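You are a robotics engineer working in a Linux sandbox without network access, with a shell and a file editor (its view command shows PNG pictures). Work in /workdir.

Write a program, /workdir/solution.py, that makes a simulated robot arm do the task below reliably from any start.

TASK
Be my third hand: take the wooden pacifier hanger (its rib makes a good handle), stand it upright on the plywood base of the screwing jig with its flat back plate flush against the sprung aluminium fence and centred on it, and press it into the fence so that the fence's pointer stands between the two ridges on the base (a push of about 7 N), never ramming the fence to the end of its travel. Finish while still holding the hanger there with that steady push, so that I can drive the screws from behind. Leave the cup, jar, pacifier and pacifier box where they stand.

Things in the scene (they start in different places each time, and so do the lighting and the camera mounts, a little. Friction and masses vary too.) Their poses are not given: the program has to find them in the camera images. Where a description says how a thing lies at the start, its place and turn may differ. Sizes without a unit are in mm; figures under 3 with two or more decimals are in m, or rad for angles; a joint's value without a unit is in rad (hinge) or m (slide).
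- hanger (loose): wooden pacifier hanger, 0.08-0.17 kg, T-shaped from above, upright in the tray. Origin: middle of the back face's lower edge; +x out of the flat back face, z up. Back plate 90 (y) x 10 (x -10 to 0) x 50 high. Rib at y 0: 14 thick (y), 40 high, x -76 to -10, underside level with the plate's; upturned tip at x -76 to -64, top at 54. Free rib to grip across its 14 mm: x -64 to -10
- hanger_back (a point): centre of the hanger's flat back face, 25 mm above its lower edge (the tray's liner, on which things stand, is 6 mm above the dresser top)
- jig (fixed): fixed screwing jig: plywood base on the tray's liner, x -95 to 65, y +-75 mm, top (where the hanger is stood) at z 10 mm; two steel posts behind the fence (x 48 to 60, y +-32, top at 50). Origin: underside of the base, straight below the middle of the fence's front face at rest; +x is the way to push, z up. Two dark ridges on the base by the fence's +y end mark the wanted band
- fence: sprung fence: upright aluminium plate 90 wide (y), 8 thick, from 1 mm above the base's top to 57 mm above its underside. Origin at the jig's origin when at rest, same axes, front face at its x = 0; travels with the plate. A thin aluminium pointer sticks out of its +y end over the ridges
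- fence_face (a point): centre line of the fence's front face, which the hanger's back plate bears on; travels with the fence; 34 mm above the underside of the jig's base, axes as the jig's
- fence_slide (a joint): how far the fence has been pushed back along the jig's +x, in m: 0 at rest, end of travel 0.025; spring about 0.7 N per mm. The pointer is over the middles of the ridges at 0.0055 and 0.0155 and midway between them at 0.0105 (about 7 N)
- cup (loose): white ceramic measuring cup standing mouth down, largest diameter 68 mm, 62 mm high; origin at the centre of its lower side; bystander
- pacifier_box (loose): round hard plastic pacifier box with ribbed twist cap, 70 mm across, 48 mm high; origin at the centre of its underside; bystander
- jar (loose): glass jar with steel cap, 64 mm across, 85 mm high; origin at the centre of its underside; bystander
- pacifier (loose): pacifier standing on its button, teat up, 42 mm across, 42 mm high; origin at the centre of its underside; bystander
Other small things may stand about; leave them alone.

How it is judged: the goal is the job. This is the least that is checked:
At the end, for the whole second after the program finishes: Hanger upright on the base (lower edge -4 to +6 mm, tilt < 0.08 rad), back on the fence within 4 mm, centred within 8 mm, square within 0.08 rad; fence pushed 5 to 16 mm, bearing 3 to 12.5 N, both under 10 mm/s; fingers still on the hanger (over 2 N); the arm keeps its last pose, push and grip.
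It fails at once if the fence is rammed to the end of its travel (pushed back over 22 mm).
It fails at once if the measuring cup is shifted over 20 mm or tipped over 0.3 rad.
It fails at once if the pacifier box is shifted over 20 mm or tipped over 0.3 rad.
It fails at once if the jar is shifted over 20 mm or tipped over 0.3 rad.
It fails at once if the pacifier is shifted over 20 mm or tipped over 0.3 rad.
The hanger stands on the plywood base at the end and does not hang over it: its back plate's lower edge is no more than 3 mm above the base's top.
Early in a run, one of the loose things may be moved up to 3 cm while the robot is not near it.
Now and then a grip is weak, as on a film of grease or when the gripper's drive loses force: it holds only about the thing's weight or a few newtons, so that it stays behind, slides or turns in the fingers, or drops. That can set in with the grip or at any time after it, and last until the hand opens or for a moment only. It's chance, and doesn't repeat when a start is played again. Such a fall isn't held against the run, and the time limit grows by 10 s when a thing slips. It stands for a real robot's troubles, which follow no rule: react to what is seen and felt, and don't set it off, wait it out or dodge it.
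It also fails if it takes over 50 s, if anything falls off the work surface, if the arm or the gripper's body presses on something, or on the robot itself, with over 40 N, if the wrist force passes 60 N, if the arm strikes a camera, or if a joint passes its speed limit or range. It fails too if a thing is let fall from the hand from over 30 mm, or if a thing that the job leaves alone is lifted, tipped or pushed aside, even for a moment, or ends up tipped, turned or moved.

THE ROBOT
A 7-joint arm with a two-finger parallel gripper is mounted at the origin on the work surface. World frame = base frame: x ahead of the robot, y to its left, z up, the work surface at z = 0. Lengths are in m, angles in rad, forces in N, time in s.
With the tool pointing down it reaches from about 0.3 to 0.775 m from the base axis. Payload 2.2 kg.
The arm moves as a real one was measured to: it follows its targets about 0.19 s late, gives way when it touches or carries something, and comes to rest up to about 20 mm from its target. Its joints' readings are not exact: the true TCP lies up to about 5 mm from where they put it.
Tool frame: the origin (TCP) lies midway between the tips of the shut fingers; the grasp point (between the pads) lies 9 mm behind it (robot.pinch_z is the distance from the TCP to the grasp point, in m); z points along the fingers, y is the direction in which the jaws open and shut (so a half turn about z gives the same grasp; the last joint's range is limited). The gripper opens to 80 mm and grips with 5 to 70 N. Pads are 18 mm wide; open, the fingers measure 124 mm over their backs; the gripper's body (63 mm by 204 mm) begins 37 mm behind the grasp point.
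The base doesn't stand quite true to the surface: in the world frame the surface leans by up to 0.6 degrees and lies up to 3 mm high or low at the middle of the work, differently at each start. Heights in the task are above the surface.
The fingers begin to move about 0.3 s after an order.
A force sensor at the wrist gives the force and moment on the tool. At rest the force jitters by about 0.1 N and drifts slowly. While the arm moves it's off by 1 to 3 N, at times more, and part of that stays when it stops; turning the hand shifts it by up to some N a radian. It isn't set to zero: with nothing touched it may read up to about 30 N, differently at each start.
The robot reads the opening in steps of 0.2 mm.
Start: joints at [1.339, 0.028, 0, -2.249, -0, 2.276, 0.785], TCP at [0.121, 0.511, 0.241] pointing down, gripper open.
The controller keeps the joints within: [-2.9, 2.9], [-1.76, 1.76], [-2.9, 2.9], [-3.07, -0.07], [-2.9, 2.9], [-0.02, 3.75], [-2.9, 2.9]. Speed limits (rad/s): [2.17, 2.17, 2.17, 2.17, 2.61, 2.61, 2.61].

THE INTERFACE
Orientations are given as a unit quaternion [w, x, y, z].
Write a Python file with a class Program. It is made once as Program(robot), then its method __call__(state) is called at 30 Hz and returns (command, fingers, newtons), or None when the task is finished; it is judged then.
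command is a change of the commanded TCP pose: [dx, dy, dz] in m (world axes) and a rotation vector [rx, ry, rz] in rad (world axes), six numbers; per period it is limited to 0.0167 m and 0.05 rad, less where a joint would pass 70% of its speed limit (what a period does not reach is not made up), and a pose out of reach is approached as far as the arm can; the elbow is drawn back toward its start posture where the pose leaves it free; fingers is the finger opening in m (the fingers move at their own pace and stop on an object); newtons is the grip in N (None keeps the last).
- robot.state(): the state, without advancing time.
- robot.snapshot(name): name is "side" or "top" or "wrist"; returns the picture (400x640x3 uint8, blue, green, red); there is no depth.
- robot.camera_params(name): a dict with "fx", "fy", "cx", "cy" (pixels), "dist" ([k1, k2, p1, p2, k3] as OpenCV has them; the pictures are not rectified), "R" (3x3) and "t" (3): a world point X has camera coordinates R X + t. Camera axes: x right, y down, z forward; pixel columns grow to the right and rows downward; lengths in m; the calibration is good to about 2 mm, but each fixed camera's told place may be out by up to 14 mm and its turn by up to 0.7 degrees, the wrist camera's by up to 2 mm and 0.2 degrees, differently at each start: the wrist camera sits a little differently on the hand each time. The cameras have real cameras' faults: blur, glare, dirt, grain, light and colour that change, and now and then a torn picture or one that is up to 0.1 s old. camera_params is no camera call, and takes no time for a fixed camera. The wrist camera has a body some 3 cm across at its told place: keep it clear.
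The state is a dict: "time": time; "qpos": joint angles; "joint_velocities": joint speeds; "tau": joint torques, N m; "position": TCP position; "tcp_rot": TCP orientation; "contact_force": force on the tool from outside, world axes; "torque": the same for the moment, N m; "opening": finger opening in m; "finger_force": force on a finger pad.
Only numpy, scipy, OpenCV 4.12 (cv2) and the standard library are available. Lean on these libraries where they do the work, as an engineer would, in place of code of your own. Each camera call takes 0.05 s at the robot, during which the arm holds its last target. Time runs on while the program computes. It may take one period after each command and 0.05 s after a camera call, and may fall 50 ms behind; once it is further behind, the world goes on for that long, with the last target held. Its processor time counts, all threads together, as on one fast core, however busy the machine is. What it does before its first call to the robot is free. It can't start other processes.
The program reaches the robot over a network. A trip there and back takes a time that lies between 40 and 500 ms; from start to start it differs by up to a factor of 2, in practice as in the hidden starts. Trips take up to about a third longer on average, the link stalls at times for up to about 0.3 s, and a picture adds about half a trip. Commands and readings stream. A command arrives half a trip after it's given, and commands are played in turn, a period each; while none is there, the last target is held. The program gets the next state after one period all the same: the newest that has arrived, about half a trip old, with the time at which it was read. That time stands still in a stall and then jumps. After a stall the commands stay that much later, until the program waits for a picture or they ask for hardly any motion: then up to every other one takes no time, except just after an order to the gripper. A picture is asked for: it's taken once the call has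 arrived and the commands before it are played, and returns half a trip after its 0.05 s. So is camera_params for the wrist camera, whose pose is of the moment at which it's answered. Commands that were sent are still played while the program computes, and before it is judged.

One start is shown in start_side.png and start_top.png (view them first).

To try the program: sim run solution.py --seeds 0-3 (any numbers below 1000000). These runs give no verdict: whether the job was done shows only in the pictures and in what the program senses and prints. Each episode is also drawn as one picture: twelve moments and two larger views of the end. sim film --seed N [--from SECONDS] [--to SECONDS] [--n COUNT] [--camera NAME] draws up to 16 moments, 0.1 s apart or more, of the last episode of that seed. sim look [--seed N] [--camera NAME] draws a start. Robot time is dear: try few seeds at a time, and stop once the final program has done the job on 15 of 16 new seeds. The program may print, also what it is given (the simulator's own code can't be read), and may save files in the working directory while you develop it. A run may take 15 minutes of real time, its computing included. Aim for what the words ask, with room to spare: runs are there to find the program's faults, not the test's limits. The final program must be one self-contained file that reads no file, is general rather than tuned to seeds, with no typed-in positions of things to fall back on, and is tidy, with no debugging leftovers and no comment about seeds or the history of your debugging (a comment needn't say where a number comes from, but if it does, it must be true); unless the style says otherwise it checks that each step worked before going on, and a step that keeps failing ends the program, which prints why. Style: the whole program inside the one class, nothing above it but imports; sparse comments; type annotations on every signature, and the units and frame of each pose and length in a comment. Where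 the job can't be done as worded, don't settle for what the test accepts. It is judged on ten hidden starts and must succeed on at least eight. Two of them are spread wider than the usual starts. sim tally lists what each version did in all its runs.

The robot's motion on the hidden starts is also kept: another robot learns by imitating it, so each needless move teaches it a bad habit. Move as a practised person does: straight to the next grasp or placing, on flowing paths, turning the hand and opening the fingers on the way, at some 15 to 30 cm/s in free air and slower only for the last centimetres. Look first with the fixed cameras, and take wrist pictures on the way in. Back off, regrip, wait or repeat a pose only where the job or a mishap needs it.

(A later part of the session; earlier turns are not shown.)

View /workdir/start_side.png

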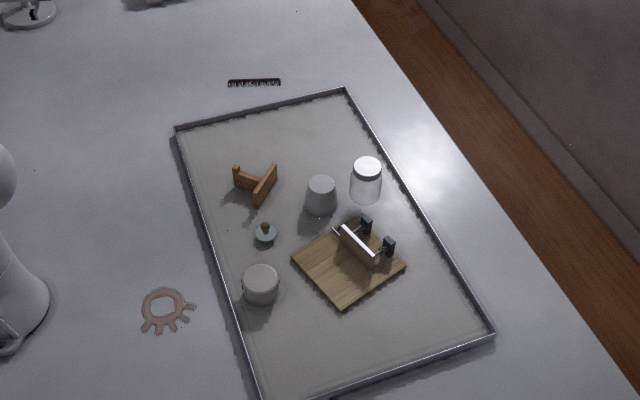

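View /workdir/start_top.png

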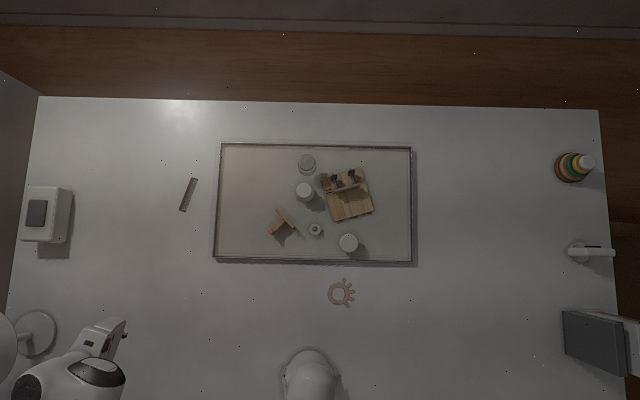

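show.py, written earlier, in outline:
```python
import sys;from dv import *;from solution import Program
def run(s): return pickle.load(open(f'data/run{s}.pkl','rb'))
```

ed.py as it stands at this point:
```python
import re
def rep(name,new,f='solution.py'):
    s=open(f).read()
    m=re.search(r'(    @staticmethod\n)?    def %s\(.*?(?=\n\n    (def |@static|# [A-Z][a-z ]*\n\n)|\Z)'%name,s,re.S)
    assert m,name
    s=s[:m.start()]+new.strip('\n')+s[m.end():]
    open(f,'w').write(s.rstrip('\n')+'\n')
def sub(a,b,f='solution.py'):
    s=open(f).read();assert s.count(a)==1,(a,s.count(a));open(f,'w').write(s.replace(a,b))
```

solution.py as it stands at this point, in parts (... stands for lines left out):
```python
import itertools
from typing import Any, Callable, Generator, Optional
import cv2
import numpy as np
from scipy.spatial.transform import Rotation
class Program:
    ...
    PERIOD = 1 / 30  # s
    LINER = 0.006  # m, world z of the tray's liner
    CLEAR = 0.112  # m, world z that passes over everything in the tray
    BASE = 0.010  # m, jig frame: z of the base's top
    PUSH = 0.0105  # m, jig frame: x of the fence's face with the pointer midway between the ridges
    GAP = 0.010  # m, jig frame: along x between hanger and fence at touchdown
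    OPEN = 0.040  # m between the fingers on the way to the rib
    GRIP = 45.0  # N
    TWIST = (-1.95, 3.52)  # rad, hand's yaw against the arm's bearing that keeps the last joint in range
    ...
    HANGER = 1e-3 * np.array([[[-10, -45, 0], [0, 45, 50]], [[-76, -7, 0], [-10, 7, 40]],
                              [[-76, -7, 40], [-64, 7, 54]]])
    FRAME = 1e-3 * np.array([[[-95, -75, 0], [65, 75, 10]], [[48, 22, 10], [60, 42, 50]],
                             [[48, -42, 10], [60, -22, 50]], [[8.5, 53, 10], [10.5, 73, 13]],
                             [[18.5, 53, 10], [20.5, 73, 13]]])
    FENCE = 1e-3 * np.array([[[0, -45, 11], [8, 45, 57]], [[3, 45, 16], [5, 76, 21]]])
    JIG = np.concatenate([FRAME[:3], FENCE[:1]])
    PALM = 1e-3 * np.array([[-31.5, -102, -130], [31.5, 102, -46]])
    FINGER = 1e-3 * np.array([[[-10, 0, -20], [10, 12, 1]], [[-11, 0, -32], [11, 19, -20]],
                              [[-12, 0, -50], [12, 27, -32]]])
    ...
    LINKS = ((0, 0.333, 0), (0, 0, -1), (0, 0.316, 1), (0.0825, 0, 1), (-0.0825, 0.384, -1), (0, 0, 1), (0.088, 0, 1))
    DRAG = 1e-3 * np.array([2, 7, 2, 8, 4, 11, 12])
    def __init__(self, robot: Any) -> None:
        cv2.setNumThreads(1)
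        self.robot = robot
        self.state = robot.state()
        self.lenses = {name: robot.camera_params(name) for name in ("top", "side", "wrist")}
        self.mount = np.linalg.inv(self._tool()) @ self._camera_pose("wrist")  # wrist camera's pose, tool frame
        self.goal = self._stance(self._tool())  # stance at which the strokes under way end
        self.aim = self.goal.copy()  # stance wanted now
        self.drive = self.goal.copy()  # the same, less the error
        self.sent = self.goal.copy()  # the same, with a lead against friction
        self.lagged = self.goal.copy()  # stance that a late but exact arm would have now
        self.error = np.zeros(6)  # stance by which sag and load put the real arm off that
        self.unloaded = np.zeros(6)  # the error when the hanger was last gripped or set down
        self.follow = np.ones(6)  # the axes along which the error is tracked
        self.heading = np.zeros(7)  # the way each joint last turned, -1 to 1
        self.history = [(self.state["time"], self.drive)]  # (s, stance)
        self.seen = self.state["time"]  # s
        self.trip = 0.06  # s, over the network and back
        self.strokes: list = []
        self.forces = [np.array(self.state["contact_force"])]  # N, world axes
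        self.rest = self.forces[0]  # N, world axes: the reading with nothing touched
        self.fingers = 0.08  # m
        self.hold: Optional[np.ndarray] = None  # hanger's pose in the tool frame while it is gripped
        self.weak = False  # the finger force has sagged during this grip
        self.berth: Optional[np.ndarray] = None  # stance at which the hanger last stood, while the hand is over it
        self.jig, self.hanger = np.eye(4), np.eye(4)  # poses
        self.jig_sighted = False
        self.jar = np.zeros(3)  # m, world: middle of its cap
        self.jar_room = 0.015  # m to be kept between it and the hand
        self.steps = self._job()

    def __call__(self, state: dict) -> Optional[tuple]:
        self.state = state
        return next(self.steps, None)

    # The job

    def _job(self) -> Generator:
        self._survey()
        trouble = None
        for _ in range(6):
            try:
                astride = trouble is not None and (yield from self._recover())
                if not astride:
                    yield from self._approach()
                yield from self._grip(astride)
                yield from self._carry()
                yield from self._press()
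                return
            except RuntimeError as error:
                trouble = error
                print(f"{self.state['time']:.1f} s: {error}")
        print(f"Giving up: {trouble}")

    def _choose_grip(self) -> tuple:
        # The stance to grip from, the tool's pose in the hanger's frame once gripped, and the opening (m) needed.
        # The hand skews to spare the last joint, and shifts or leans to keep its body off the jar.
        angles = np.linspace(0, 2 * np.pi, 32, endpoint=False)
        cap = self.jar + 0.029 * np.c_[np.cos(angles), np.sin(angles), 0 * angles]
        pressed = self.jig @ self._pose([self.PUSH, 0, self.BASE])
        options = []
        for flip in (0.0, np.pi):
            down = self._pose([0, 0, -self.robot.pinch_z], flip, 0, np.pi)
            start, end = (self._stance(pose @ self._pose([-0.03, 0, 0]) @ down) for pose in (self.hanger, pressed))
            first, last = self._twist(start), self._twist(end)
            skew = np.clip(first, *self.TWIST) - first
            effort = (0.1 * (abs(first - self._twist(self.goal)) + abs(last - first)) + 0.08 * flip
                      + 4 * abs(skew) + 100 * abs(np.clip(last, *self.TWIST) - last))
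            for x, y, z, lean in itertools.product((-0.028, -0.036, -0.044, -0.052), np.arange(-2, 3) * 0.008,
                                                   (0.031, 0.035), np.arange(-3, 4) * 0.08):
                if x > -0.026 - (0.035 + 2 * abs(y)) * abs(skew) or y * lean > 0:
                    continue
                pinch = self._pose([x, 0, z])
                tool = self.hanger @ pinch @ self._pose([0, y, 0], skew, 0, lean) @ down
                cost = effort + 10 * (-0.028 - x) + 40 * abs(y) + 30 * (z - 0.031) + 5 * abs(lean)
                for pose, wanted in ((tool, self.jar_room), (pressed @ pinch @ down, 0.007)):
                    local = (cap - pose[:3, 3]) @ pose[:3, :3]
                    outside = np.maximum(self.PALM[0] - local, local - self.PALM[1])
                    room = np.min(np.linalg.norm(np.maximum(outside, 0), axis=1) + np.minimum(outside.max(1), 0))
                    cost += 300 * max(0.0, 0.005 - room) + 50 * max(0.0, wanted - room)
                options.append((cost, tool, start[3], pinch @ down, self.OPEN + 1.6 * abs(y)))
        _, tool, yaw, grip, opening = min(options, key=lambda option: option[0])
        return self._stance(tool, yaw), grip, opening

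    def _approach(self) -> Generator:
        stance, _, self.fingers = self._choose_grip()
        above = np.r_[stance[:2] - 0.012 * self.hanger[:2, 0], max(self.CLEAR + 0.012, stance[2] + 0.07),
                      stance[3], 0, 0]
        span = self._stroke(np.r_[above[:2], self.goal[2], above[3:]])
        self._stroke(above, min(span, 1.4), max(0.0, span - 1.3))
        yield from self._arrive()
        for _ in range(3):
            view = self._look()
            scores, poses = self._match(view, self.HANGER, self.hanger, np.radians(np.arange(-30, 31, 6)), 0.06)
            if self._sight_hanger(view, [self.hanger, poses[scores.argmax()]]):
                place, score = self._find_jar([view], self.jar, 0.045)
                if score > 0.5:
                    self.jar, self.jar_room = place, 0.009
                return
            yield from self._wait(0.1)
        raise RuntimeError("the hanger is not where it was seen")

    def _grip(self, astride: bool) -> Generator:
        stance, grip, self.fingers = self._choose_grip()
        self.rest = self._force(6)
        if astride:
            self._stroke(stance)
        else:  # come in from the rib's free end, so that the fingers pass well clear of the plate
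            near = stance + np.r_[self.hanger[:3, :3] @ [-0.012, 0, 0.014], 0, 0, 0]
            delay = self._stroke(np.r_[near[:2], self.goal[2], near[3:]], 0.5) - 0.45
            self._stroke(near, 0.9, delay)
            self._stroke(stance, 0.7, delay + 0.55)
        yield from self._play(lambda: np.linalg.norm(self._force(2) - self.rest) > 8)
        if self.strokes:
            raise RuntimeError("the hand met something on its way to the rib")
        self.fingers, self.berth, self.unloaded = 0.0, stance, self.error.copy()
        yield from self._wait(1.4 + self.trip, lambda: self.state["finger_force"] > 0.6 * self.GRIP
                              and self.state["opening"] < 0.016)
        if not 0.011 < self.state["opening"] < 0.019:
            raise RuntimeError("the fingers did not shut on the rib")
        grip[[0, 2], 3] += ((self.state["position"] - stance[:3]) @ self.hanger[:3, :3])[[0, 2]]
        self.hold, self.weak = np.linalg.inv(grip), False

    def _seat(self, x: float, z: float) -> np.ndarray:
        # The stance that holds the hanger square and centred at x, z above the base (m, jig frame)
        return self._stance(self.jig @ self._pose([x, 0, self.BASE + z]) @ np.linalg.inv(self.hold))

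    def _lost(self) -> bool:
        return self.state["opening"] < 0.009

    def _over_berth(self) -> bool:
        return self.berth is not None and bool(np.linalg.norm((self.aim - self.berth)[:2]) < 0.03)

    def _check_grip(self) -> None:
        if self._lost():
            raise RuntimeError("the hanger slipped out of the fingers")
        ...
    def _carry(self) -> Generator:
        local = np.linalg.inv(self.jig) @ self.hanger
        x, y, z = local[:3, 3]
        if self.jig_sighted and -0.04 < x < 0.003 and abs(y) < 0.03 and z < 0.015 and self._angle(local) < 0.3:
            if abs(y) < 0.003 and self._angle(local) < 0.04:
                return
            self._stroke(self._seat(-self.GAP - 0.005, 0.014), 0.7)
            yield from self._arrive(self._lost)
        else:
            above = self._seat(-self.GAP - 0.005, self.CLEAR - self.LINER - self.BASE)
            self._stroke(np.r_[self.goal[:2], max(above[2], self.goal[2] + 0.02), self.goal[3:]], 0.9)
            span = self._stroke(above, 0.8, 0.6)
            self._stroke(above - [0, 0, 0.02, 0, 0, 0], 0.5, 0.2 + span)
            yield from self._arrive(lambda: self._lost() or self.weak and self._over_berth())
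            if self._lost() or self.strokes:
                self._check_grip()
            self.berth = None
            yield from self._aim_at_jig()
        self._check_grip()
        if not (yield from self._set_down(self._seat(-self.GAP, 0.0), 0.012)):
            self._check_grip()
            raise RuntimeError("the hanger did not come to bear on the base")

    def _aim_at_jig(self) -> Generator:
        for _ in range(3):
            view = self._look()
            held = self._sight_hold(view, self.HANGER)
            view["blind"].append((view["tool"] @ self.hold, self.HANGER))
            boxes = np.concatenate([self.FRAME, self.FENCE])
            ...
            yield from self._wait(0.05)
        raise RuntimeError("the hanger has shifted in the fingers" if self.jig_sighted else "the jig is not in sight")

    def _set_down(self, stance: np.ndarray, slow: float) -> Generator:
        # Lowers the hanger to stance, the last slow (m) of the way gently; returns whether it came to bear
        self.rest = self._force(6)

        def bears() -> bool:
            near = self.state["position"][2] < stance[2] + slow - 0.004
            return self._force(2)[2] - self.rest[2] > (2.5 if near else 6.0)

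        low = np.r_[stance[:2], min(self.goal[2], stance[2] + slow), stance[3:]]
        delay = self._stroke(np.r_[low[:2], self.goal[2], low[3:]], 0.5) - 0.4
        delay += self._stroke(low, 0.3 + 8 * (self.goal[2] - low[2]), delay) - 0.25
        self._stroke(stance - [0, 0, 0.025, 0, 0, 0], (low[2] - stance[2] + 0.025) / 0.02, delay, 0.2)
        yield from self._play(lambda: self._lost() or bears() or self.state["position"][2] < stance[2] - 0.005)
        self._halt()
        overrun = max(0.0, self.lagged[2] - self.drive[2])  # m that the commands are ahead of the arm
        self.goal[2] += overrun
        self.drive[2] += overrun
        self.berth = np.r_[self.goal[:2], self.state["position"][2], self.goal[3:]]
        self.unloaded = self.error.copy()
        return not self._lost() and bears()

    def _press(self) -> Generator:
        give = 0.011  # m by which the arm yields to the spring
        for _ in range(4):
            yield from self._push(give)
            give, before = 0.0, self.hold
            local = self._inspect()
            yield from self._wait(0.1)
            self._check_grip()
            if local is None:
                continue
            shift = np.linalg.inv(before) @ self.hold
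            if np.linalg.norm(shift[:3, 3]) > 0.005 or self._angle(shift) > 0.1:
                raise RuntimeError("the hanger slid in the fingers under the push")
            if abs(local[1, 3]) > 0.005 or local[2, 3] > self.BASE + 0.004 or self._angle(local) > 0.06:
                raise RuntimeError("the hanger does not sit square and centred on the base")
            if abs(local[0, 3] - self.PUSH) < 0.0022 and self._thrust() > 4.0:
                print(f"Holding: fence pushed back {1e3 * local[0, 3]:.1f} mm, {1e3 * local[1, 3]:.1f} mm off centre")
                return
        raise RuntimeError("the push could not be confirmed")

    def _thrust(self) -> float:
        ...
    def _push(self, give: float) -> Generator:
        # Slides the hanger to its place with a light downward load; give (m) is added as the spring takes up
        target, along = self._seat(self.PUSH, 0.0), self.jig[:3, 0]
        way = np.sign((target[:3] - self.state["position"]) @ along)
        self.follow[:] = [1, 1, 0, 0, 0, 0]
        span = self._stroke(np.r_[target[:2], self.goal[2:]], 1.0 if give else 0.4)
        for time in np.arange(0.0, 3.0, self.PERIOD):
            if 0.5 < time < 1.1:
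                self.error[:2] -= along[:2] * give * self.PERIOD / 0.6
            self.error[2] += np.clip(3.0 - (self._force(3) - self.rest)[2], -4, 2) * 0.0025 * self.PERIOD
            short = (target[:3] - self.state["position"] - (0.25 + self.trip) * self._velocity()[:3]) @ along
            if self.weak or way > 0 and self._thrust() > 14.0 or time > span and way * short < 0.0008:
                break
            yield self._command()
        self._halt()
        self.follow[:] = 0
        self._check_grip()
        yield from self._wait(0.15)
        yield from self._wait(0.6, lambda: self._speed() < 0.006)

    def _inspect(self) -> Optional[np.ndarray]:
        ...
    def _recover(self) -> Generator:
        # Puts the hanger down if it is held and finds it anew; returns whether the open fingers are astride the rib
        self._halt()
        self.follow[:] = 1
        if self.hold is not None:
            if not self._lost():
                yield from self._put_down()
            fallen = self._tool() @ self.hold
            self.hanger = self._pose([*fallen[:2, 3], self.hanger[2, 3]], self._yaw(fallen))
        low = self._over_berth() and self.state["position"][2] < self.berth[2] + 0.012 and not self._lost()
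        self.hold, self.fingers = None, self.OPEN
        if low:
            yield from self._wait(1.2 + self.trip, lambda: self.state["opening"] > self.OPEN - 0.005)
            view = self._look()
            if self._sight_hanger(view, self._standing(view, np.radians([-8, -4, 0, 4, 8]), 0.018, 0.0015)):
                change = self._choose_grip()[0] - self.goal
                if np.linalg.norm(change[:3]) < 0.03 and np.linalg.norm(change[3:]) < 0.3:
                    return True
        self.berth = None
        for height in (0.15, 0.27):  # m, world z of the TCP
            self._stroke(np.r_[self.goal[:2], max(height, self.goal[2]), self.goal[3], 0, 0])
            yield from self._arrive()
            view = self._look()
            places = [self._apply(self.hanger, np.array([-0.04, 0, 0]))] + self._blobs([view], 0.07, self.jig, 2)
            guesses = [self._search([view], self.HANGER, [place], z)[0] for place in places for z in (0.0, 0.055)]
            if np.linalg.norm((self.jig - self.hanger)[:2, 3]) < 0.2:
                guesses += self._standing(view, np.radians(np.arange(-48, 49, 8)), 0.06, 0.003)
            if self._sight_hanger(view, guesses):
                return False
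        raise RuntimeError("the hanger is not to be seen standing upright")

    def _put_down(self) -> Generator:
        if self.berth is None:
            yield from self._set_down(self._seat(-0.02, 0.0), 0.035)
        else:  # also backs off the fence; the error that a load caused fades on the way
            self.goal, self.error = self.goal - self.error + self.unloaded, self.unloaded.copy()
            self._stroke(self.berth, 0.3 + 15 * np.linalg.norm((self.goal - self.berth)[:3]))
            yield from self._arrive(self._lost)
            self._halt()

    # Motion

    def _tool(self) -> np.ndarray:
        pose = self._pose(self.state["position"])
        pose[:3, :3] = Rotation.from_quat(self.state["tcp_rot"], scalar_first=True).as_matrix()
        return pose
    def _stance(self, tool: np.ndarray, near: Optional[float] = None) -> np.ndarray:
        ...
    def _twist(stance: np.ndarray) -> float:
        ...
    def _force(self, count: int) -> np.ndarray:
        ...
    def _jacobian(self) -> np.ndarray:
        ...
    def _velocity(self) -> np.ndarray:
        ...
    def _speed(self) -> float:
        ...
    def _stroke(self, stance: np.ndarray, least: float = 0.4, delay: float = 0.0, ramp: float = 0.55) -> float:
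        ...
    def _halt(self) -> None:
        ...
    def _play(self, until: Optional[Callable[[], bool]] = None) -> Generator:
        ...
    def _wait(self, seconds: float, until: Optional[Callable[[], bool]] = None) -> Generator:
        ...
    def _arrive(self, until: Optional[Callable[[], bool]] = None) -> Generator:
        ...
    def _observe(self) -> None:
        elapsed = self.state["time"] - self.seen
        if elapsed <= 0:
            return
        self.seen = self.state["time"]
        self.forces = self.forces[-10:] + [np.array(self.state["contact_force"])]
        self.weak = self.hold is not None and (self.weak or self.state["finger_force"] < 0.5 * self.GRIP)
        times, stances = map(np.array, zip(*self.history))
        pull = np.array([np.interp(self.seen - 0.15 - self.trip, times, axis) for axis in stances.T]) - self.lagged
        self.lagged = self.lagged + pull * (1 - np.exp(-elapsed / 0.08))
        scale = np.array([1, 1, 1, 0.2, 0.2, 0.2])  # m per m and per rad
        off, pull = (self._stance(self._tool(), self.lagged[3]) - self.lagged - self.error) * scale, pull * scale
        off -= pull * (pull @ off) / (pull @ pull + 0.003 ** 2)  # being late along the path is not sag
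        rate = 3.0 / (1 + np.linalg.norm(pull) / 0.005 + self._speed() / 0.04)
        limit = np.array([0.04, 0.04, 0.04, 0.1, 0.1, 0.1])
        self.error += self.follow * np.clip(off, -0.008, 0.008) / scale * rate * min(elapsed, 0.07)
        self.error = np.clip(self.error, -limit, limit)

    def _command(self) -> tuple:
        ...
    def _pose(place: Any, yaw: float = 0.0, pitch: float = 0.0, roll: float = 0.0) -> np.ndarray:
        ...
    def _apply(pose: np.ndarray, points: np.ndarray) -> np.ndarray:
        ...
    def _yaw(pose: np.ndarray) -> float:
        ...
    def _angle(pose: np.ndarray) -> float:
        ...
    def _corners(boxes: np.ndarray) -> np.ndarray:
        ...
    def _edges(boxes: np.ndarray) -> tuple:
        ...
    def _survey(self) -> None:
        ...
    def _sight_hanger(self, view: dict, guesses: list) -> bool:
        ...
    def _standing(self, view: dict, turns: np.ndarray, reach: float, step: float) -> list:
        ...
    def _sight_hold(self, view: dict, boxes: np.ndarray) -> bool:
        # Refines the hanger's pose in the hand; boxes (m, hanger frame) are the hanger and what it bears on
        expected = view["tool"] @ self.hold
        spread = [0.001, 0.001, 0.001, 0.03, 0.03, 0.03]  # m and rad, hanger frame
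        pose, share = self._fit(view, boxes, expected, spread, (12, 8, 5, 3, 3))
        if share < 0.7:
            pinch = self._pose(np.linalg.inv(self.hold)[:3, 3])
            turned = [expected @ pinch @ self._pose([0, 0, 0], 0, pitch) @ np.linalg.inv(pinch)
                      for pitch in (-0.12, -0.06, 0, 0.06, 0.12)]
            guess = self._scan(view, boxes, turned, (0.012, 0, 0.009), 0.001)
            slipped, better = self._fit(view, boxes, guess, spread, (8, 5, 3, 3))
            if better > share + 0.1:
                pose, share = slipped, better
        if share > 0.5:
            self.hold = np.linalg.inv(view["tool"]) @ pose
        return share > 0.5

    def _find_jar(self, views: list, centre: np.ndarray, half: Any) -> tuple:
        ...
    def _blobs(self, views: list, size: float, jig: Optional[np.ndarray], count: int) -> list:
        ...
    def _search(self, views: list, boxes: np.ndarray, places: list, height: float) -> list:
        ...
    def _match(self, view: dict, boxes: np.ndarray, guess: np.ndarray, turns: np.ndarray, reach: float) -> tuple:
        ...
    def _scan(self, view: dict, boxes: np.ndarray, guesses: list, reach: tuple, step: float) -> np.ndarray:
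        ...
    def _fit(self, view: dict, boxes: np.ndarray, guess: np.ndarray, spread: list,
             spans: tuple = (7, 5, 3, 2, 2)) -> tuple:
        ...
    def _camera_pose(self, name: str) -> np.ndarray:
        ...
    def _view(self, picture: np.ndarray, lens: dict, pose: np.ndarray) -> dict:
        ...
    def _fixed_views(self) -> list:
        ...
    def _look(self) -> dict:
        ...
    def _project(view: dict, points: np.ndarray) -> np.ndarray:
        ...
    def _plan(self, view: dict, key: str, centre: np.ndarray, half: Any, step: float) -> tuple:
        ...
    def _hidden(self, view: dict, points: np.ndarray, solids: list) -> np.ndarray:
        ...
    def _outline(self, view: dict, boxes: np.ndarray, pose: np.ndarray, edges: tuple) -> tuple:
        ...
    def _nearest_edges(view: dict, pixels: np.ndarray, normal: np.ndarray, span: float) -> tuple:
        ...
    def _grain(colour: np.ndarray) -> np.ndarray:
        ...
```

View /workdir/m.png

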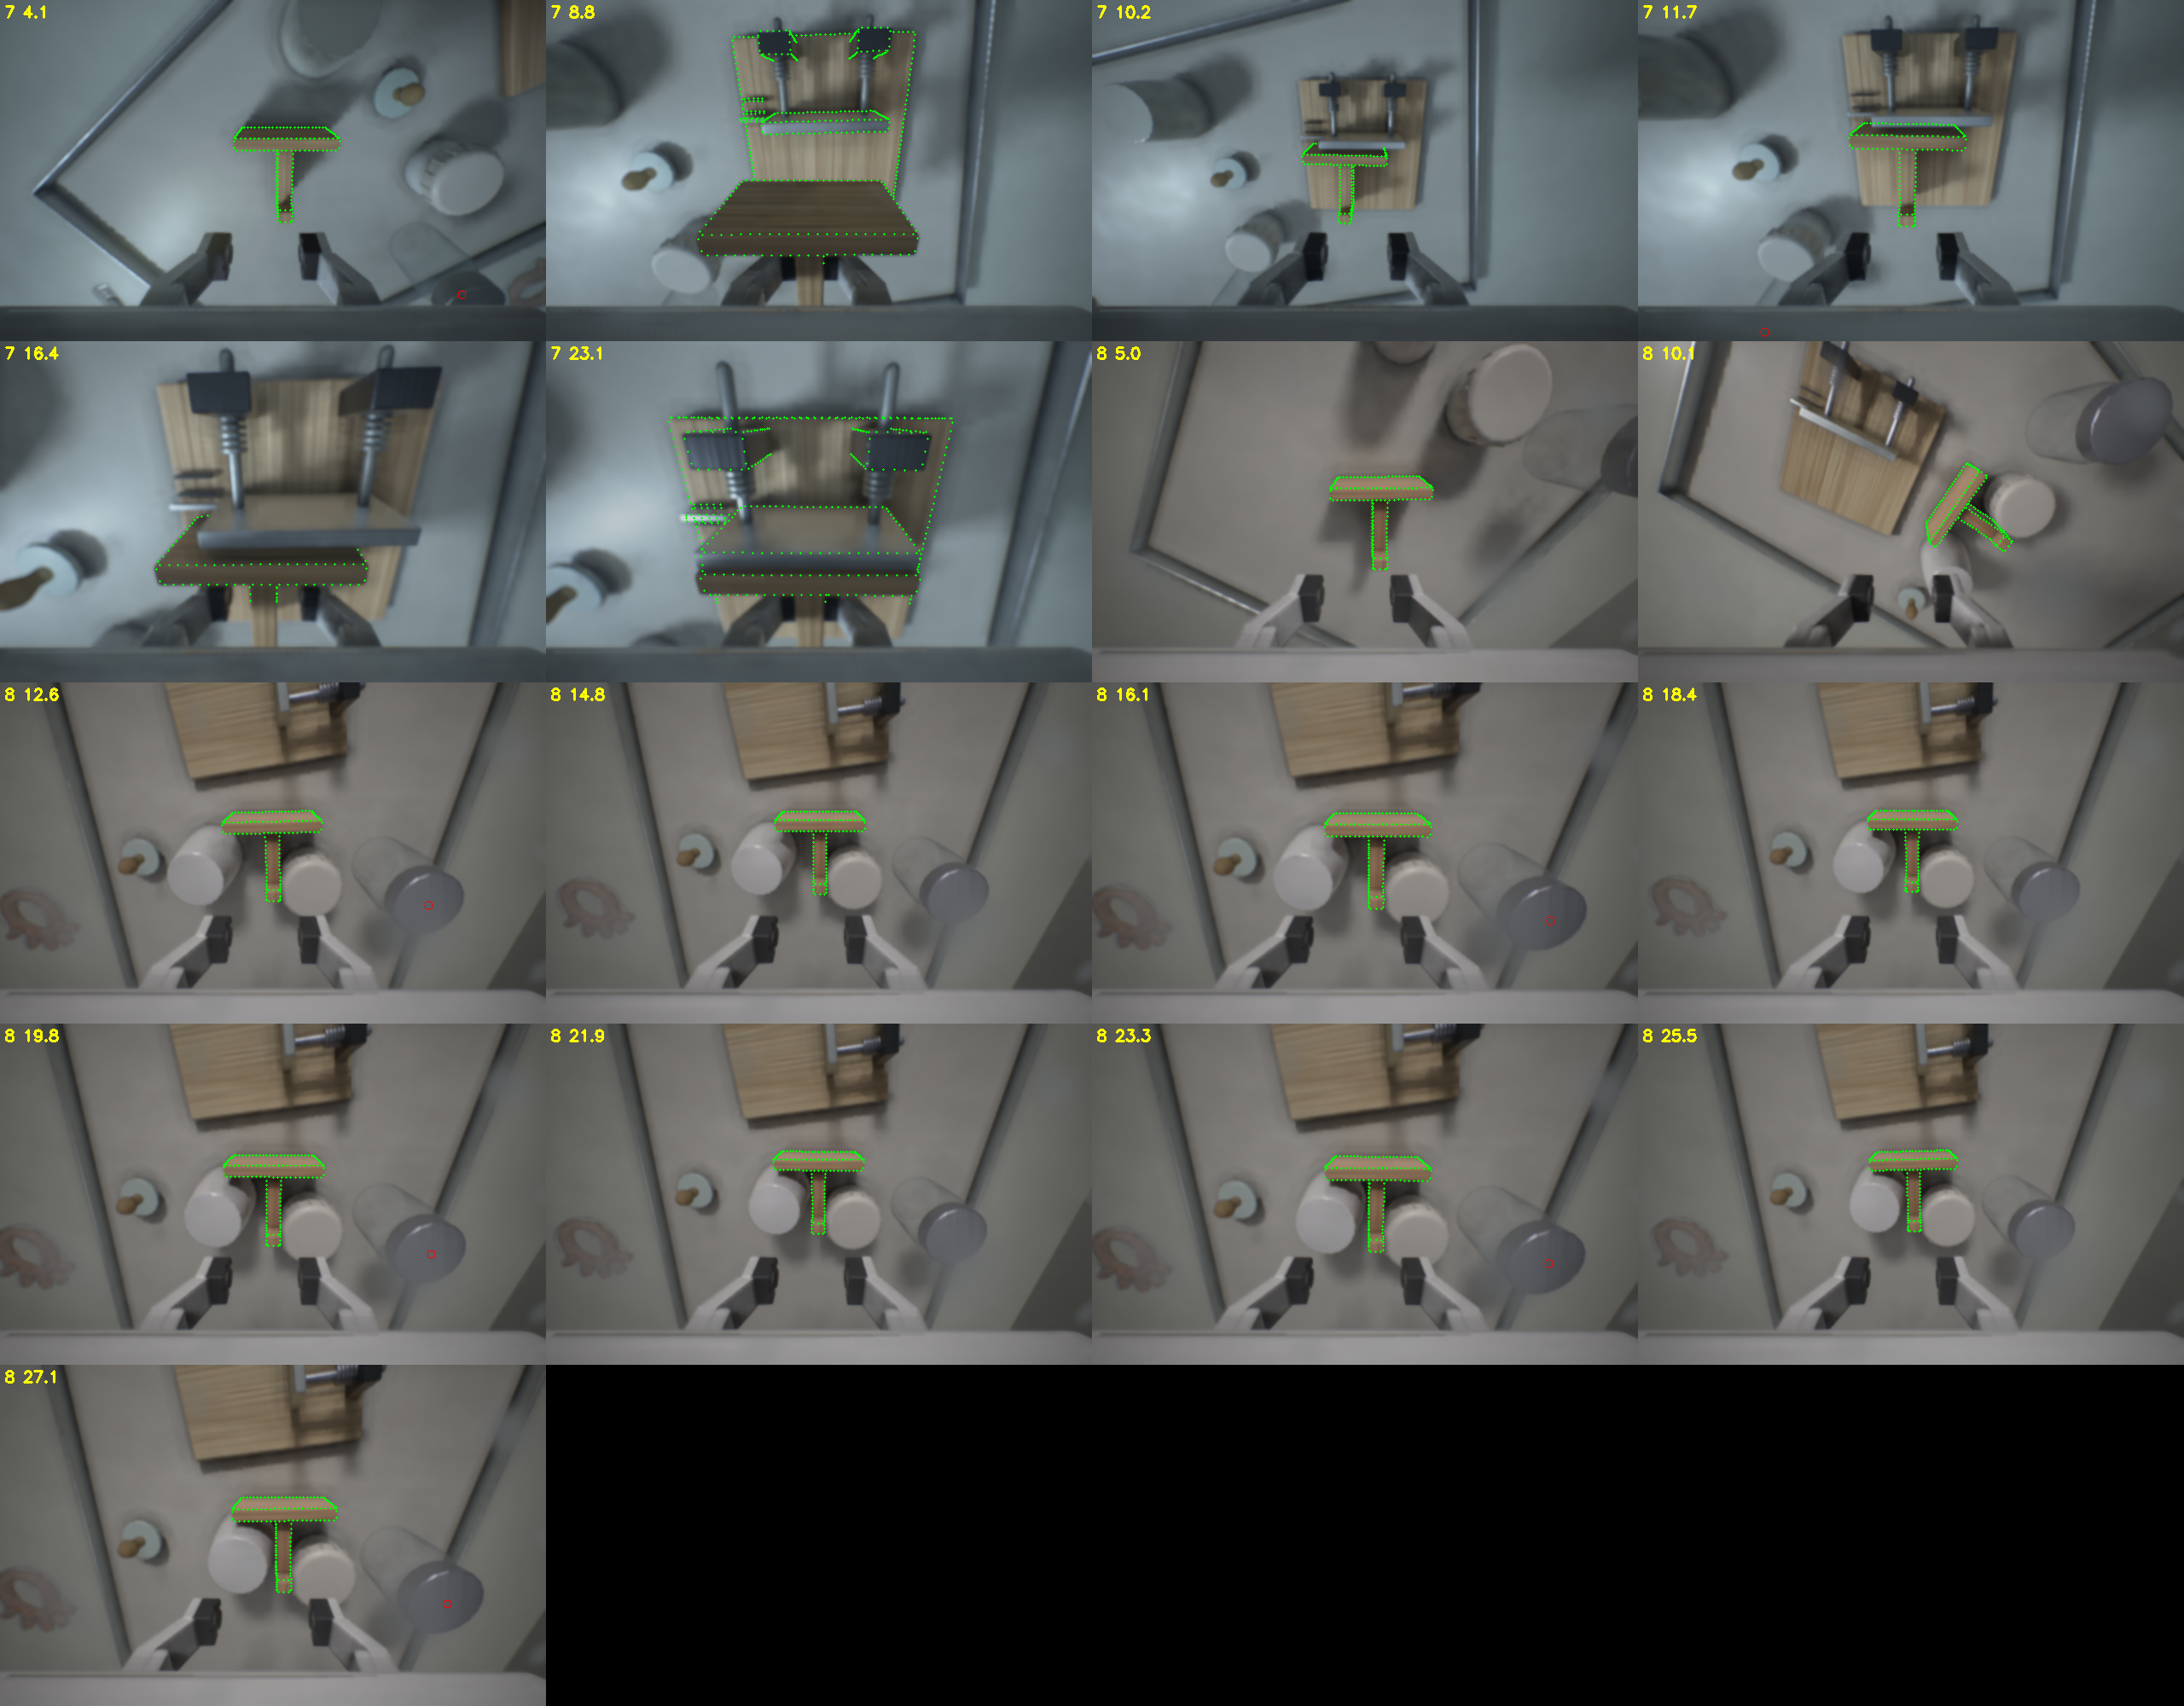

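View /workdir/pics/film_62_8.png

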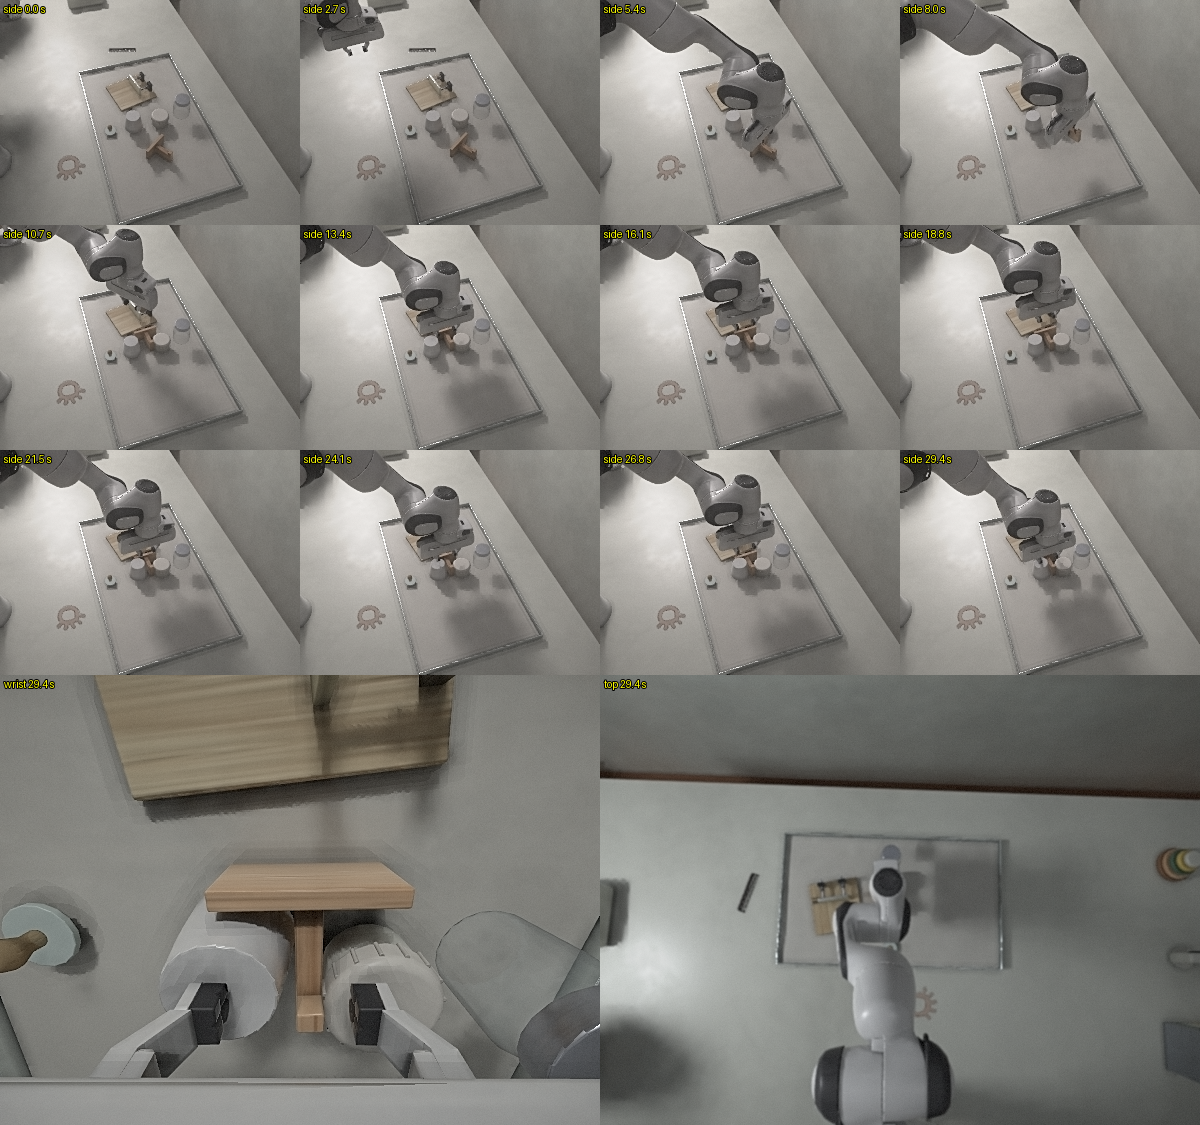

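```bash
cd /workdir; python3 - <<'E'
from show import *
for s in list(range(0,22)):
    L,V=run(s);F=np.array([l['st']['contact_force'] for l in L]);o=[s]
    for key in ('_set_down','_grip/_play','_pick/_play'):
        i=[k for k,l in enumerate(L) if key in l['ph'] and (key!='_pick/_play' or l['aim'][2]<.12)]
        if not i: continue
        i=[k for k in i if k-i[0]<70 and k-i[0]==i.index(k)];r=F[i[0]-6:i[0]].mean(0);f=(F[i[1:]]+F[i[:-1]])/2-r
        if key=='_set_down': o+=['sd max z %.1f pre %.1f'%(f[:-4,2].max(),f[-10:-4,2].mean())]
        else: o+=['grip %.1f'%np.linalg.norm(f,axis=1).max()]
    print(*o)
E
python3 show.py log 3 10.5 13.5 4 | cut -c1-170
```

```text
0 grip 1.6
1 grip 3.4
2 sd max z 1.3 pre 0.4 grip 1.7
3 sd max z 1.2 pre -0.3 grip 2.5
4 sd max z 1.1 pre 0.4 grip 3.0
5 sd max z 1.4 pre 0.1 grip 2.7
6 sd max z 2.2 pre 0.8 grip 2.8
7 sd max z -0.1 pre -0.5 grip 2.5
8 grip 2.5
9 sd max z 1.7 pre 0.5 grip 1.8
10 sd max z 1.3 pre 0.6 grip 1.7
11 sd max z 0.8 pre 0.1 grip 1.9
12 sd max z 1.5 pre 0.1 grip 1.6
13 sd max z 1.7 pre 0.7 grip 2.1
14 sd max z 1.7 pre 0.1 grip 2.9
15 sd max z 1.3 pre -0.1 grip 2.3
16 sd max z 1.3 pre -0.1 grip 2.0
17 sd max z 1.8 pre 0.3 grip 2.5
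18 sd max z 1.2 pre 0.2 grip 2.4
19 sd max z 2.1 pre 0.1 grip 1.6
20 sd max z 2.2 pre 0.7 grip 3.0
21 sd max z 1.9 pre -0.1 grip 3.2
10.51 t_down/_set_down/_play [ 452.4 -143.5   38.3    4.    -0.5   -0. ] [ 0.3 -0.2  9.8  0.2 -0.2 -0.4] e [-3.   1.6 -2.4] F [-0.6 -0.2 -1.1] 13.9 5.0
10.64 t_down/_set_down/_play [ 452.4 -143.5   35.5    4.    -0.5   -0. ] [ 0.4 -0.2  9.4  0.2 -0.1 -0.3] e [-2.9  1.6 -2. ] F [-0.3 -0.6 -1.9] 13.9 5.0
10.78 t_down/_set_down/_play [ 452.4 -143.5   32.6    4.    -0.5   -0. ] [ 0.4 -0.2  9.   0.2 -0.1 -0.3] e [-2.9  1.6 -1.7] F [-0.2 -0.4 -2. ] 13.9 5.0
10.91 t_down/_set_down/_play [ 452.4 -143.5   29.8    4.    -0.5   -0. ] [ 0.3 -0.2  8.7  0.2 -0.1 -0.2] e [-2.8  1.5 -1.4] F [-0.2 -0.6 -1.2] 13.9 5.0
11.04 t_down/_set_down/_play [ 452.4 -143.5   26.9    4.    -0.5   -0. ] [ 0.3 -0.2  8.4  0.1 -0.1 -0.2] e [-2.8  1.5 -1.1] F [-0.2 -0.6 -1.4] 13.9 5.0
11.18 t_down/_set_down/_play [ 452.4 -143.5   24.     4.    -0.5   -0. ] [ 0.3 -0.2  8.2  0.1 -0.1 -0.2] e [-2.7  1.5 -1. ] F [ 0.  -0.3 -1.7] 13.9 5.0
11.31 _recover/_wait [ 452.4 -143.5   28.7    4.    -0.5   -0. ] [ 0.7 -0.2  2.2  0.1 -0.1 -0.1] e [-2.6  1.5 -0.5] F [-0.5 -0.4 -0.3] 13.9 5.0
11.44 _recover/_wait [ 452.4 -143.5   28.7    4.    -0.5   -0. ] [ 0.9 -0.3  2.2  0.1 -0.2 -0.1] e [-2.5  1.4  0.3] F [-1.9 -0.   2.9] 13.9 45.0
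11.57 _recover/_wait [ 452.4 -143.5   28.7    4.    -0.5   -0. ] [ 1.1 -0.4  2.3  0.  -0.3 -0.1] e [-2.2  1.3  0.9] F [-0.9 -0.3 -0. ] 13.9 45.0
11.71 _recover/_wait [ 452.4 -143.5   28.7    4.    -0.5   -0. ] [ 1.1 -0.4  2.2  0.  -0.3 -0.1] e [-2.   1.3  1.5] F [-0.8 -0.1  0.6] 13.9 15.8
11.84 _recover/_wait [ 452.4 -143.5   28.7    4.    -0.5   -0. ] [ 1.1 -0.2  1.9 -0.  -0.3 -0. ] e [-1.7  1.2  1.9] F [-0.3 -0.4 -0.7] 23.9 0.0
11.97 _grip/_play [ 452.4 -143.5   28.8    4.    -0.5   -0. ] [ 0.6 -0.1  0.2 -0.  -0.1  0.1] e [-1.5  1.2  2.1] F [ 0.  -0.4 -0.7] 36.6 0.0
12.42 _grip/_play [ 452.5 -143.6   29.8    4.2   -0.3   -0. ] [ 0.3  0.1 -1.3 -0.3 -0.2  0.1] e [-1.4  1.2  2. ] F [ 0.1 -0.5 -0.4] 39.9 0.0
12.55 _grip/_play [ 452.6 -143.8   31.7    4.6   -0.    -0. ] [ 0.2  0.3 -3.2 -0.6 -0.5  0.1] e [-1.3  1.2  1.9] F [-0.  -0.6 -0.4] 39.9 0.0
12.68 _grip/_play [ 452.6 -143.9   32.     4.6    0.    -0. ] [ 0.7  0.3 -3.2 -0.6 -0.6  0.1] e [-1.2  1.2  1.7] F [-0.2 -0.3 -0.4] 39.9 0.0
12.82 _grip/_wait [ 452.6 -143.9   32.     4.6    0.    -0. ] [ 3.  -0.4 -2.1 -0.4 -0.8 -0. ] e [-0.8  1.1  1.5] F [-0.4 -0.5 -0.2] 39.9 0.0
12.95 _grip/_wait [ 452.6 -143.9   32.     4.6    0.    -0. ] [ 4.1 -0.6 -1.5 -0.2 -0.9 -0.1] e [0.2 1.  1.2] F [ 0.2 -0.3 -0.5] 39.9 0.0
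13.08 _grip/_wait [ 452.6 -143.9   32.     4.6    0.    -0. ] [ 3.8 -0.5 -1.7 -0.1 -0.8 -0.1] e [1.  0.9 0.9] F [-0.2 -0.4 -0.5] 39.9 0.0
13.22 _grip/_wait [ 452.6 -143.9   32.     4.6    0.    -0. ] [ 3.  -0.1 -2.  -0.1 -0.6 -0. ] e [1.5 0.8 0.5] F [-0.2 -0.5 -0.4] 29.9 0.0
13.35 _grip/_wait [ 452.6 -143.9   32.     4.6    0.    -0. ] [ 2.   0.2 -2.4 -0.  -0.3  0.1] e [1.9 0.9 0. ] F [-0.1 -0.7 -0.2] 16.7 0.0
13.48 _press/_push [ 453.1 -143.8   32.     4.6    0.    -0. ] [ 1.3  0.3 -2.5  0.  -0.3  0.1] e [2.3 1.  0.5] F [ 0.5 -0.8  0.4] 13.9 44.9
```

```bash
cd /workdir; python3 - <<'E'
from ed import *
sub('''        self.weak = False  # the finger force has sagged during this grip
''','''        self.weak = False  # the finger force has sagged since the hold was last seen
        self.fallen = False  # the hanger may have come down beside other things
        self.blocked: list = []  # m, hanger frame: x of the grips on the way to which the hand met something
''')
rep('_job','''
    def _job(self) -> Generator:
        self._survey()
        trouble = None
        for _ in range(6):
            try:
                astride = trouble is not None and (yield from self._recover())
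                if not astride:
                    yield from self._approach()
                yield from self._grip(astride)
                yield from self._carry()
                yield from self._press()
                return
            except RuntimeError as error:
                trouble = error
                print(f"{self.state['time']:.1f} s: {error}")
            except UserWarning as error:  # trying again would not help
                trouble = error
                break
        print(f"Giving up: {trouble}")
''')
sub('''abs(skew) or y * lean > 0:
                    continue
''','''abs(skew) or y * lean > 0:
                    continue
                if any(abs(x - tried) < 0.014 for tried in self.blocked):
                    continue
''')
sub('''        _, tool, yaw, grip, opening =''','''        if not options:
            raise UserWarning("there is no room for the fingers beside the rib")
        _, tool, yaw, grip, opening =''')
rep('_grip','''
    def _grip(self, astride: bool) -> Generator:
        stance, grip, self.fingers = self._choose_grip()
        self.rest = self._force(6)
        wary = self.fallen and not astride and not self._on_base()
        if astride:
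            self._stroke(stance)
        else:  # come in from the rib's free end, so that the fingers pass well clear of the plate
            near = stance + np.r_[self.hanger[:3, :3] @ ([-0.003, 0, 0.05] if wary else [-0.012, 0, 0.014]), 0, 0, 0]
            delay = self._stroke(np.r_[near[:2], self.goal[2], near[3:]], 0.5) - 0.45
            self._stroke(near, 0.9, delay)
            self._stroke(stance, 2.2 if wary else 0.7, delay + 0.55, 0.35)
        yield from self._play(lambda: np.linalg.norm(self._force(2) - self.rest) > (3.5 if wary else 8.0))
        if self.strokes:
            self.blocked.append(grip[0, 3])
            raise RuntimeError("the hand met something on its way to the rib")
        self.fingers, self.berth, self.unloaded = 0.0, stance, self.error.copy()
        yield from self._wait(1.4 + self.trip, lambda: self._firm() and self.state["opening"] < 0.016)
        if not 0.011 < self.state["opening"] < 0.019:
            raise RuntimeError("the fingers did not shut on the rib")
        grip[[0, 2], 3] += ((self.state["position"] - stance[:3]) @ self.hanger[:3, :3])[[0, 2]]
        self.hold, self.weak, self.blocked = np.linalg.inv(grip), False, []

    def _on_base(self) -> bool:
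        # Whether the hanger stands before the fence, roughly facing it
        local = np.linalg.inv(self.jig) @ self.hanger
        x, y, z = local[:3, 3]
        return self.jig_sighted and -0.04 < x < 0.003 and abs(y) < 0.03 and z < 0.015 and self._angle(local) < 0.3
''')
sub('''    def _over_berth''','''    def _firm(self) -> bool:
        return self.state["finger_force"] > 0.5 * self.GRIP

    def _over_berth''')
sub('''(self.weak or self.state["finger_force"] < 0.5 * self.GRIP)''','(self.weak or not self._firm())')
sub('''        local = np.linalg.inv(self.jig) @ self.hanger
        x, y, z = local[:3, 3]
        if self.jig_sighted and -0.04 < x < 0.003 and abs(y) < 0.03 and z < 0.015 and self._angle(local) < 0.3:
            if abs(y) < 0.003 and self._angle(local) < 0.04:
                return
''','''        if self._on_base():
            local = np.linalg.inv(self.jig) @ self.hanger
            if abs(local[1, 3]) < 0.004 and self._angle(local) < 0.04:
                return
''')
sub('''            self.berth = None
            yield from self._aim_at_jig()
''','''            self.berth = None
            yield from self._aim_at_jig()
            grip = np.linalg.inv(self.hold)
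            if grip[2, 3] + self.robot.pinch_z > 0.041 or abs(grip[2, 0]) > 0.12:
                raise RuntimeError("the hanger has slid or turned in the fingers")
''')
sub('''            self.hold = np.linalg.inv(view["tool"]) @ pose
''','''            self.hold, self.weak = np.linalg.inv(view["tool"]) @ pose, not self._firm()
''')
sub('''        def bears() -> bool:
            near = self.state["position"][2] < stance[2] + slow - 0.004
            return self._force(2)[2] - self.rest[2] > (2.5 if near else 6.0)
''','''        def near() -> bool:
            return self.state["position"][2] < stance[2] + slow - 0.004

        def bears() -> bool:
            return self._force(2)[2] - self.rest[2] > (3.0 if near() else 8.0)
''')
sub('''        self._halt()
        overrun''','''        self._halt()
        if bears() and not near():
            self.jig_sighted = False
            self._stroke(self.goal + [0, 0, 0.05, 0, 0, 0])
            yield from self._arrive()
            raise RuntimeError("the hanger met something above the base")
        overrun''')
sub('''            if abs(local[1, 3]) > 0.005 or local[2, 3] > self.BASE + 0.004 or self._angle(local) > 0.06:
                raise RuntimeError("the hanger does not sit square and centred on the base")
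            if abs(''','''            if abs(local[1, 3]) > 0.005 or self._angle(local) > 0.06:
                raise RuntimeError("the hanger does not sit square and centred on the fence")
            if local[2, 3] > self.BASE + 0.0028:  # still in the air: the force reading has drifted
                self.rest = self.rest + [0, 0, 1.5]
                self.error[2] += 0.002
            elif abs(''')
sub("np.clip(3.0 - (self._force(3)","np.clip(3.5 - (self._force(3)")
sub('''            if self.weak or way > 0''','''            if time > span:
                self.error[:2] -= along[:2] * np.clip(3 * short, -0.01, 0.01) * self.PERIOD
            if self.weak or way > 0''')
sub("if score > 0.5:","if score > 0.55:")
rep('_put_down','''
    def _put_down(self) -> Generator:
        if self.berth is None:
            yield from self._set_down(self._seat(-0.02, 0.0), 0.035)
        # Going back to the berth also backs off the fence; the error that a load caused fades on the way
        self.goal, self.error = self.goal - self.error + self.unloaded, self.unloaded.copy()
        self._stroke(self.berth, 0.3 + 15 * np.linalg.norm((self.goal - self.berth)[:3]))
        yield from self._arrive(self._lost)
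        self._halt()
''')
sub('''        self.berth = None
        for height''','''        self.fallen = self.fallen or np.linalg.norm((self.hanger - stood)[:2, 3]) > 0.02
        self.berth = None
        for height''')
sub('''        self.follow[:] = 1
        if self.hold''','''        self.follow[:] = 1
        stood = self.hanger
        if self.hold''')
sub("fallen = self._tool() @ self.hold\n            self.hanger = self._pose([*fallen[:2, 3], self.hanger[2, 3]], self._yaw(fallen))","held = self._tool() @ self.hold\n            self.hanger = self._pose([*held[:2, 3], stood[2, 3]], self._yaw(held))")
sub('''raise RuntimeError("the hanger is not to be seen standing upright")''','''raise UserWarning("the hanger is not to be seen standing upright")''')
sub("for height in (0.15, 0.27):","for height in (0.15, 0.27, 0.27):")
E
grep -n "_aim_at_jig" -A16 solution.py | tail -20
```

```text
220-            self._check_grip()
221-            raise RuntimeError("the hanger did not come to bear on the base")
222-
223:    def _aim_at_jig(self) -> Generator:
224-        for _ in range(3):
225-            view = self._look()
226-            held = self._sight_hold(view, self.HANGER)
227-            view["blind"].append((view["tool"] @ self.hold, self.HANGER))
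228-            boxes = np.concatenate([self.FRAME, self.FENCE])
229-            guess = self._scan(view, boxes, [self.jig], (0.04, 0.04, 0), 0.002)
230-            pose, share = self._fit(view, boxes, guess, [0.01, 0.01, 0.005, 0.01, 0.01, 0.1])
231-            if share > 0.45:
232-                self.jig, self.jig_sighted = pose, True
233-                if held:
234-                    return
235-            self._check_grip()
236-            yield from self._wait(0.05)
237-        raise RuntimeError("the hanger has shifted in the fingers" if self.jig_sighted else "the jig is not in sight")
238-
239-    def _set_down(self, stance: np.ndarray, slow: float) -> Generator:
```

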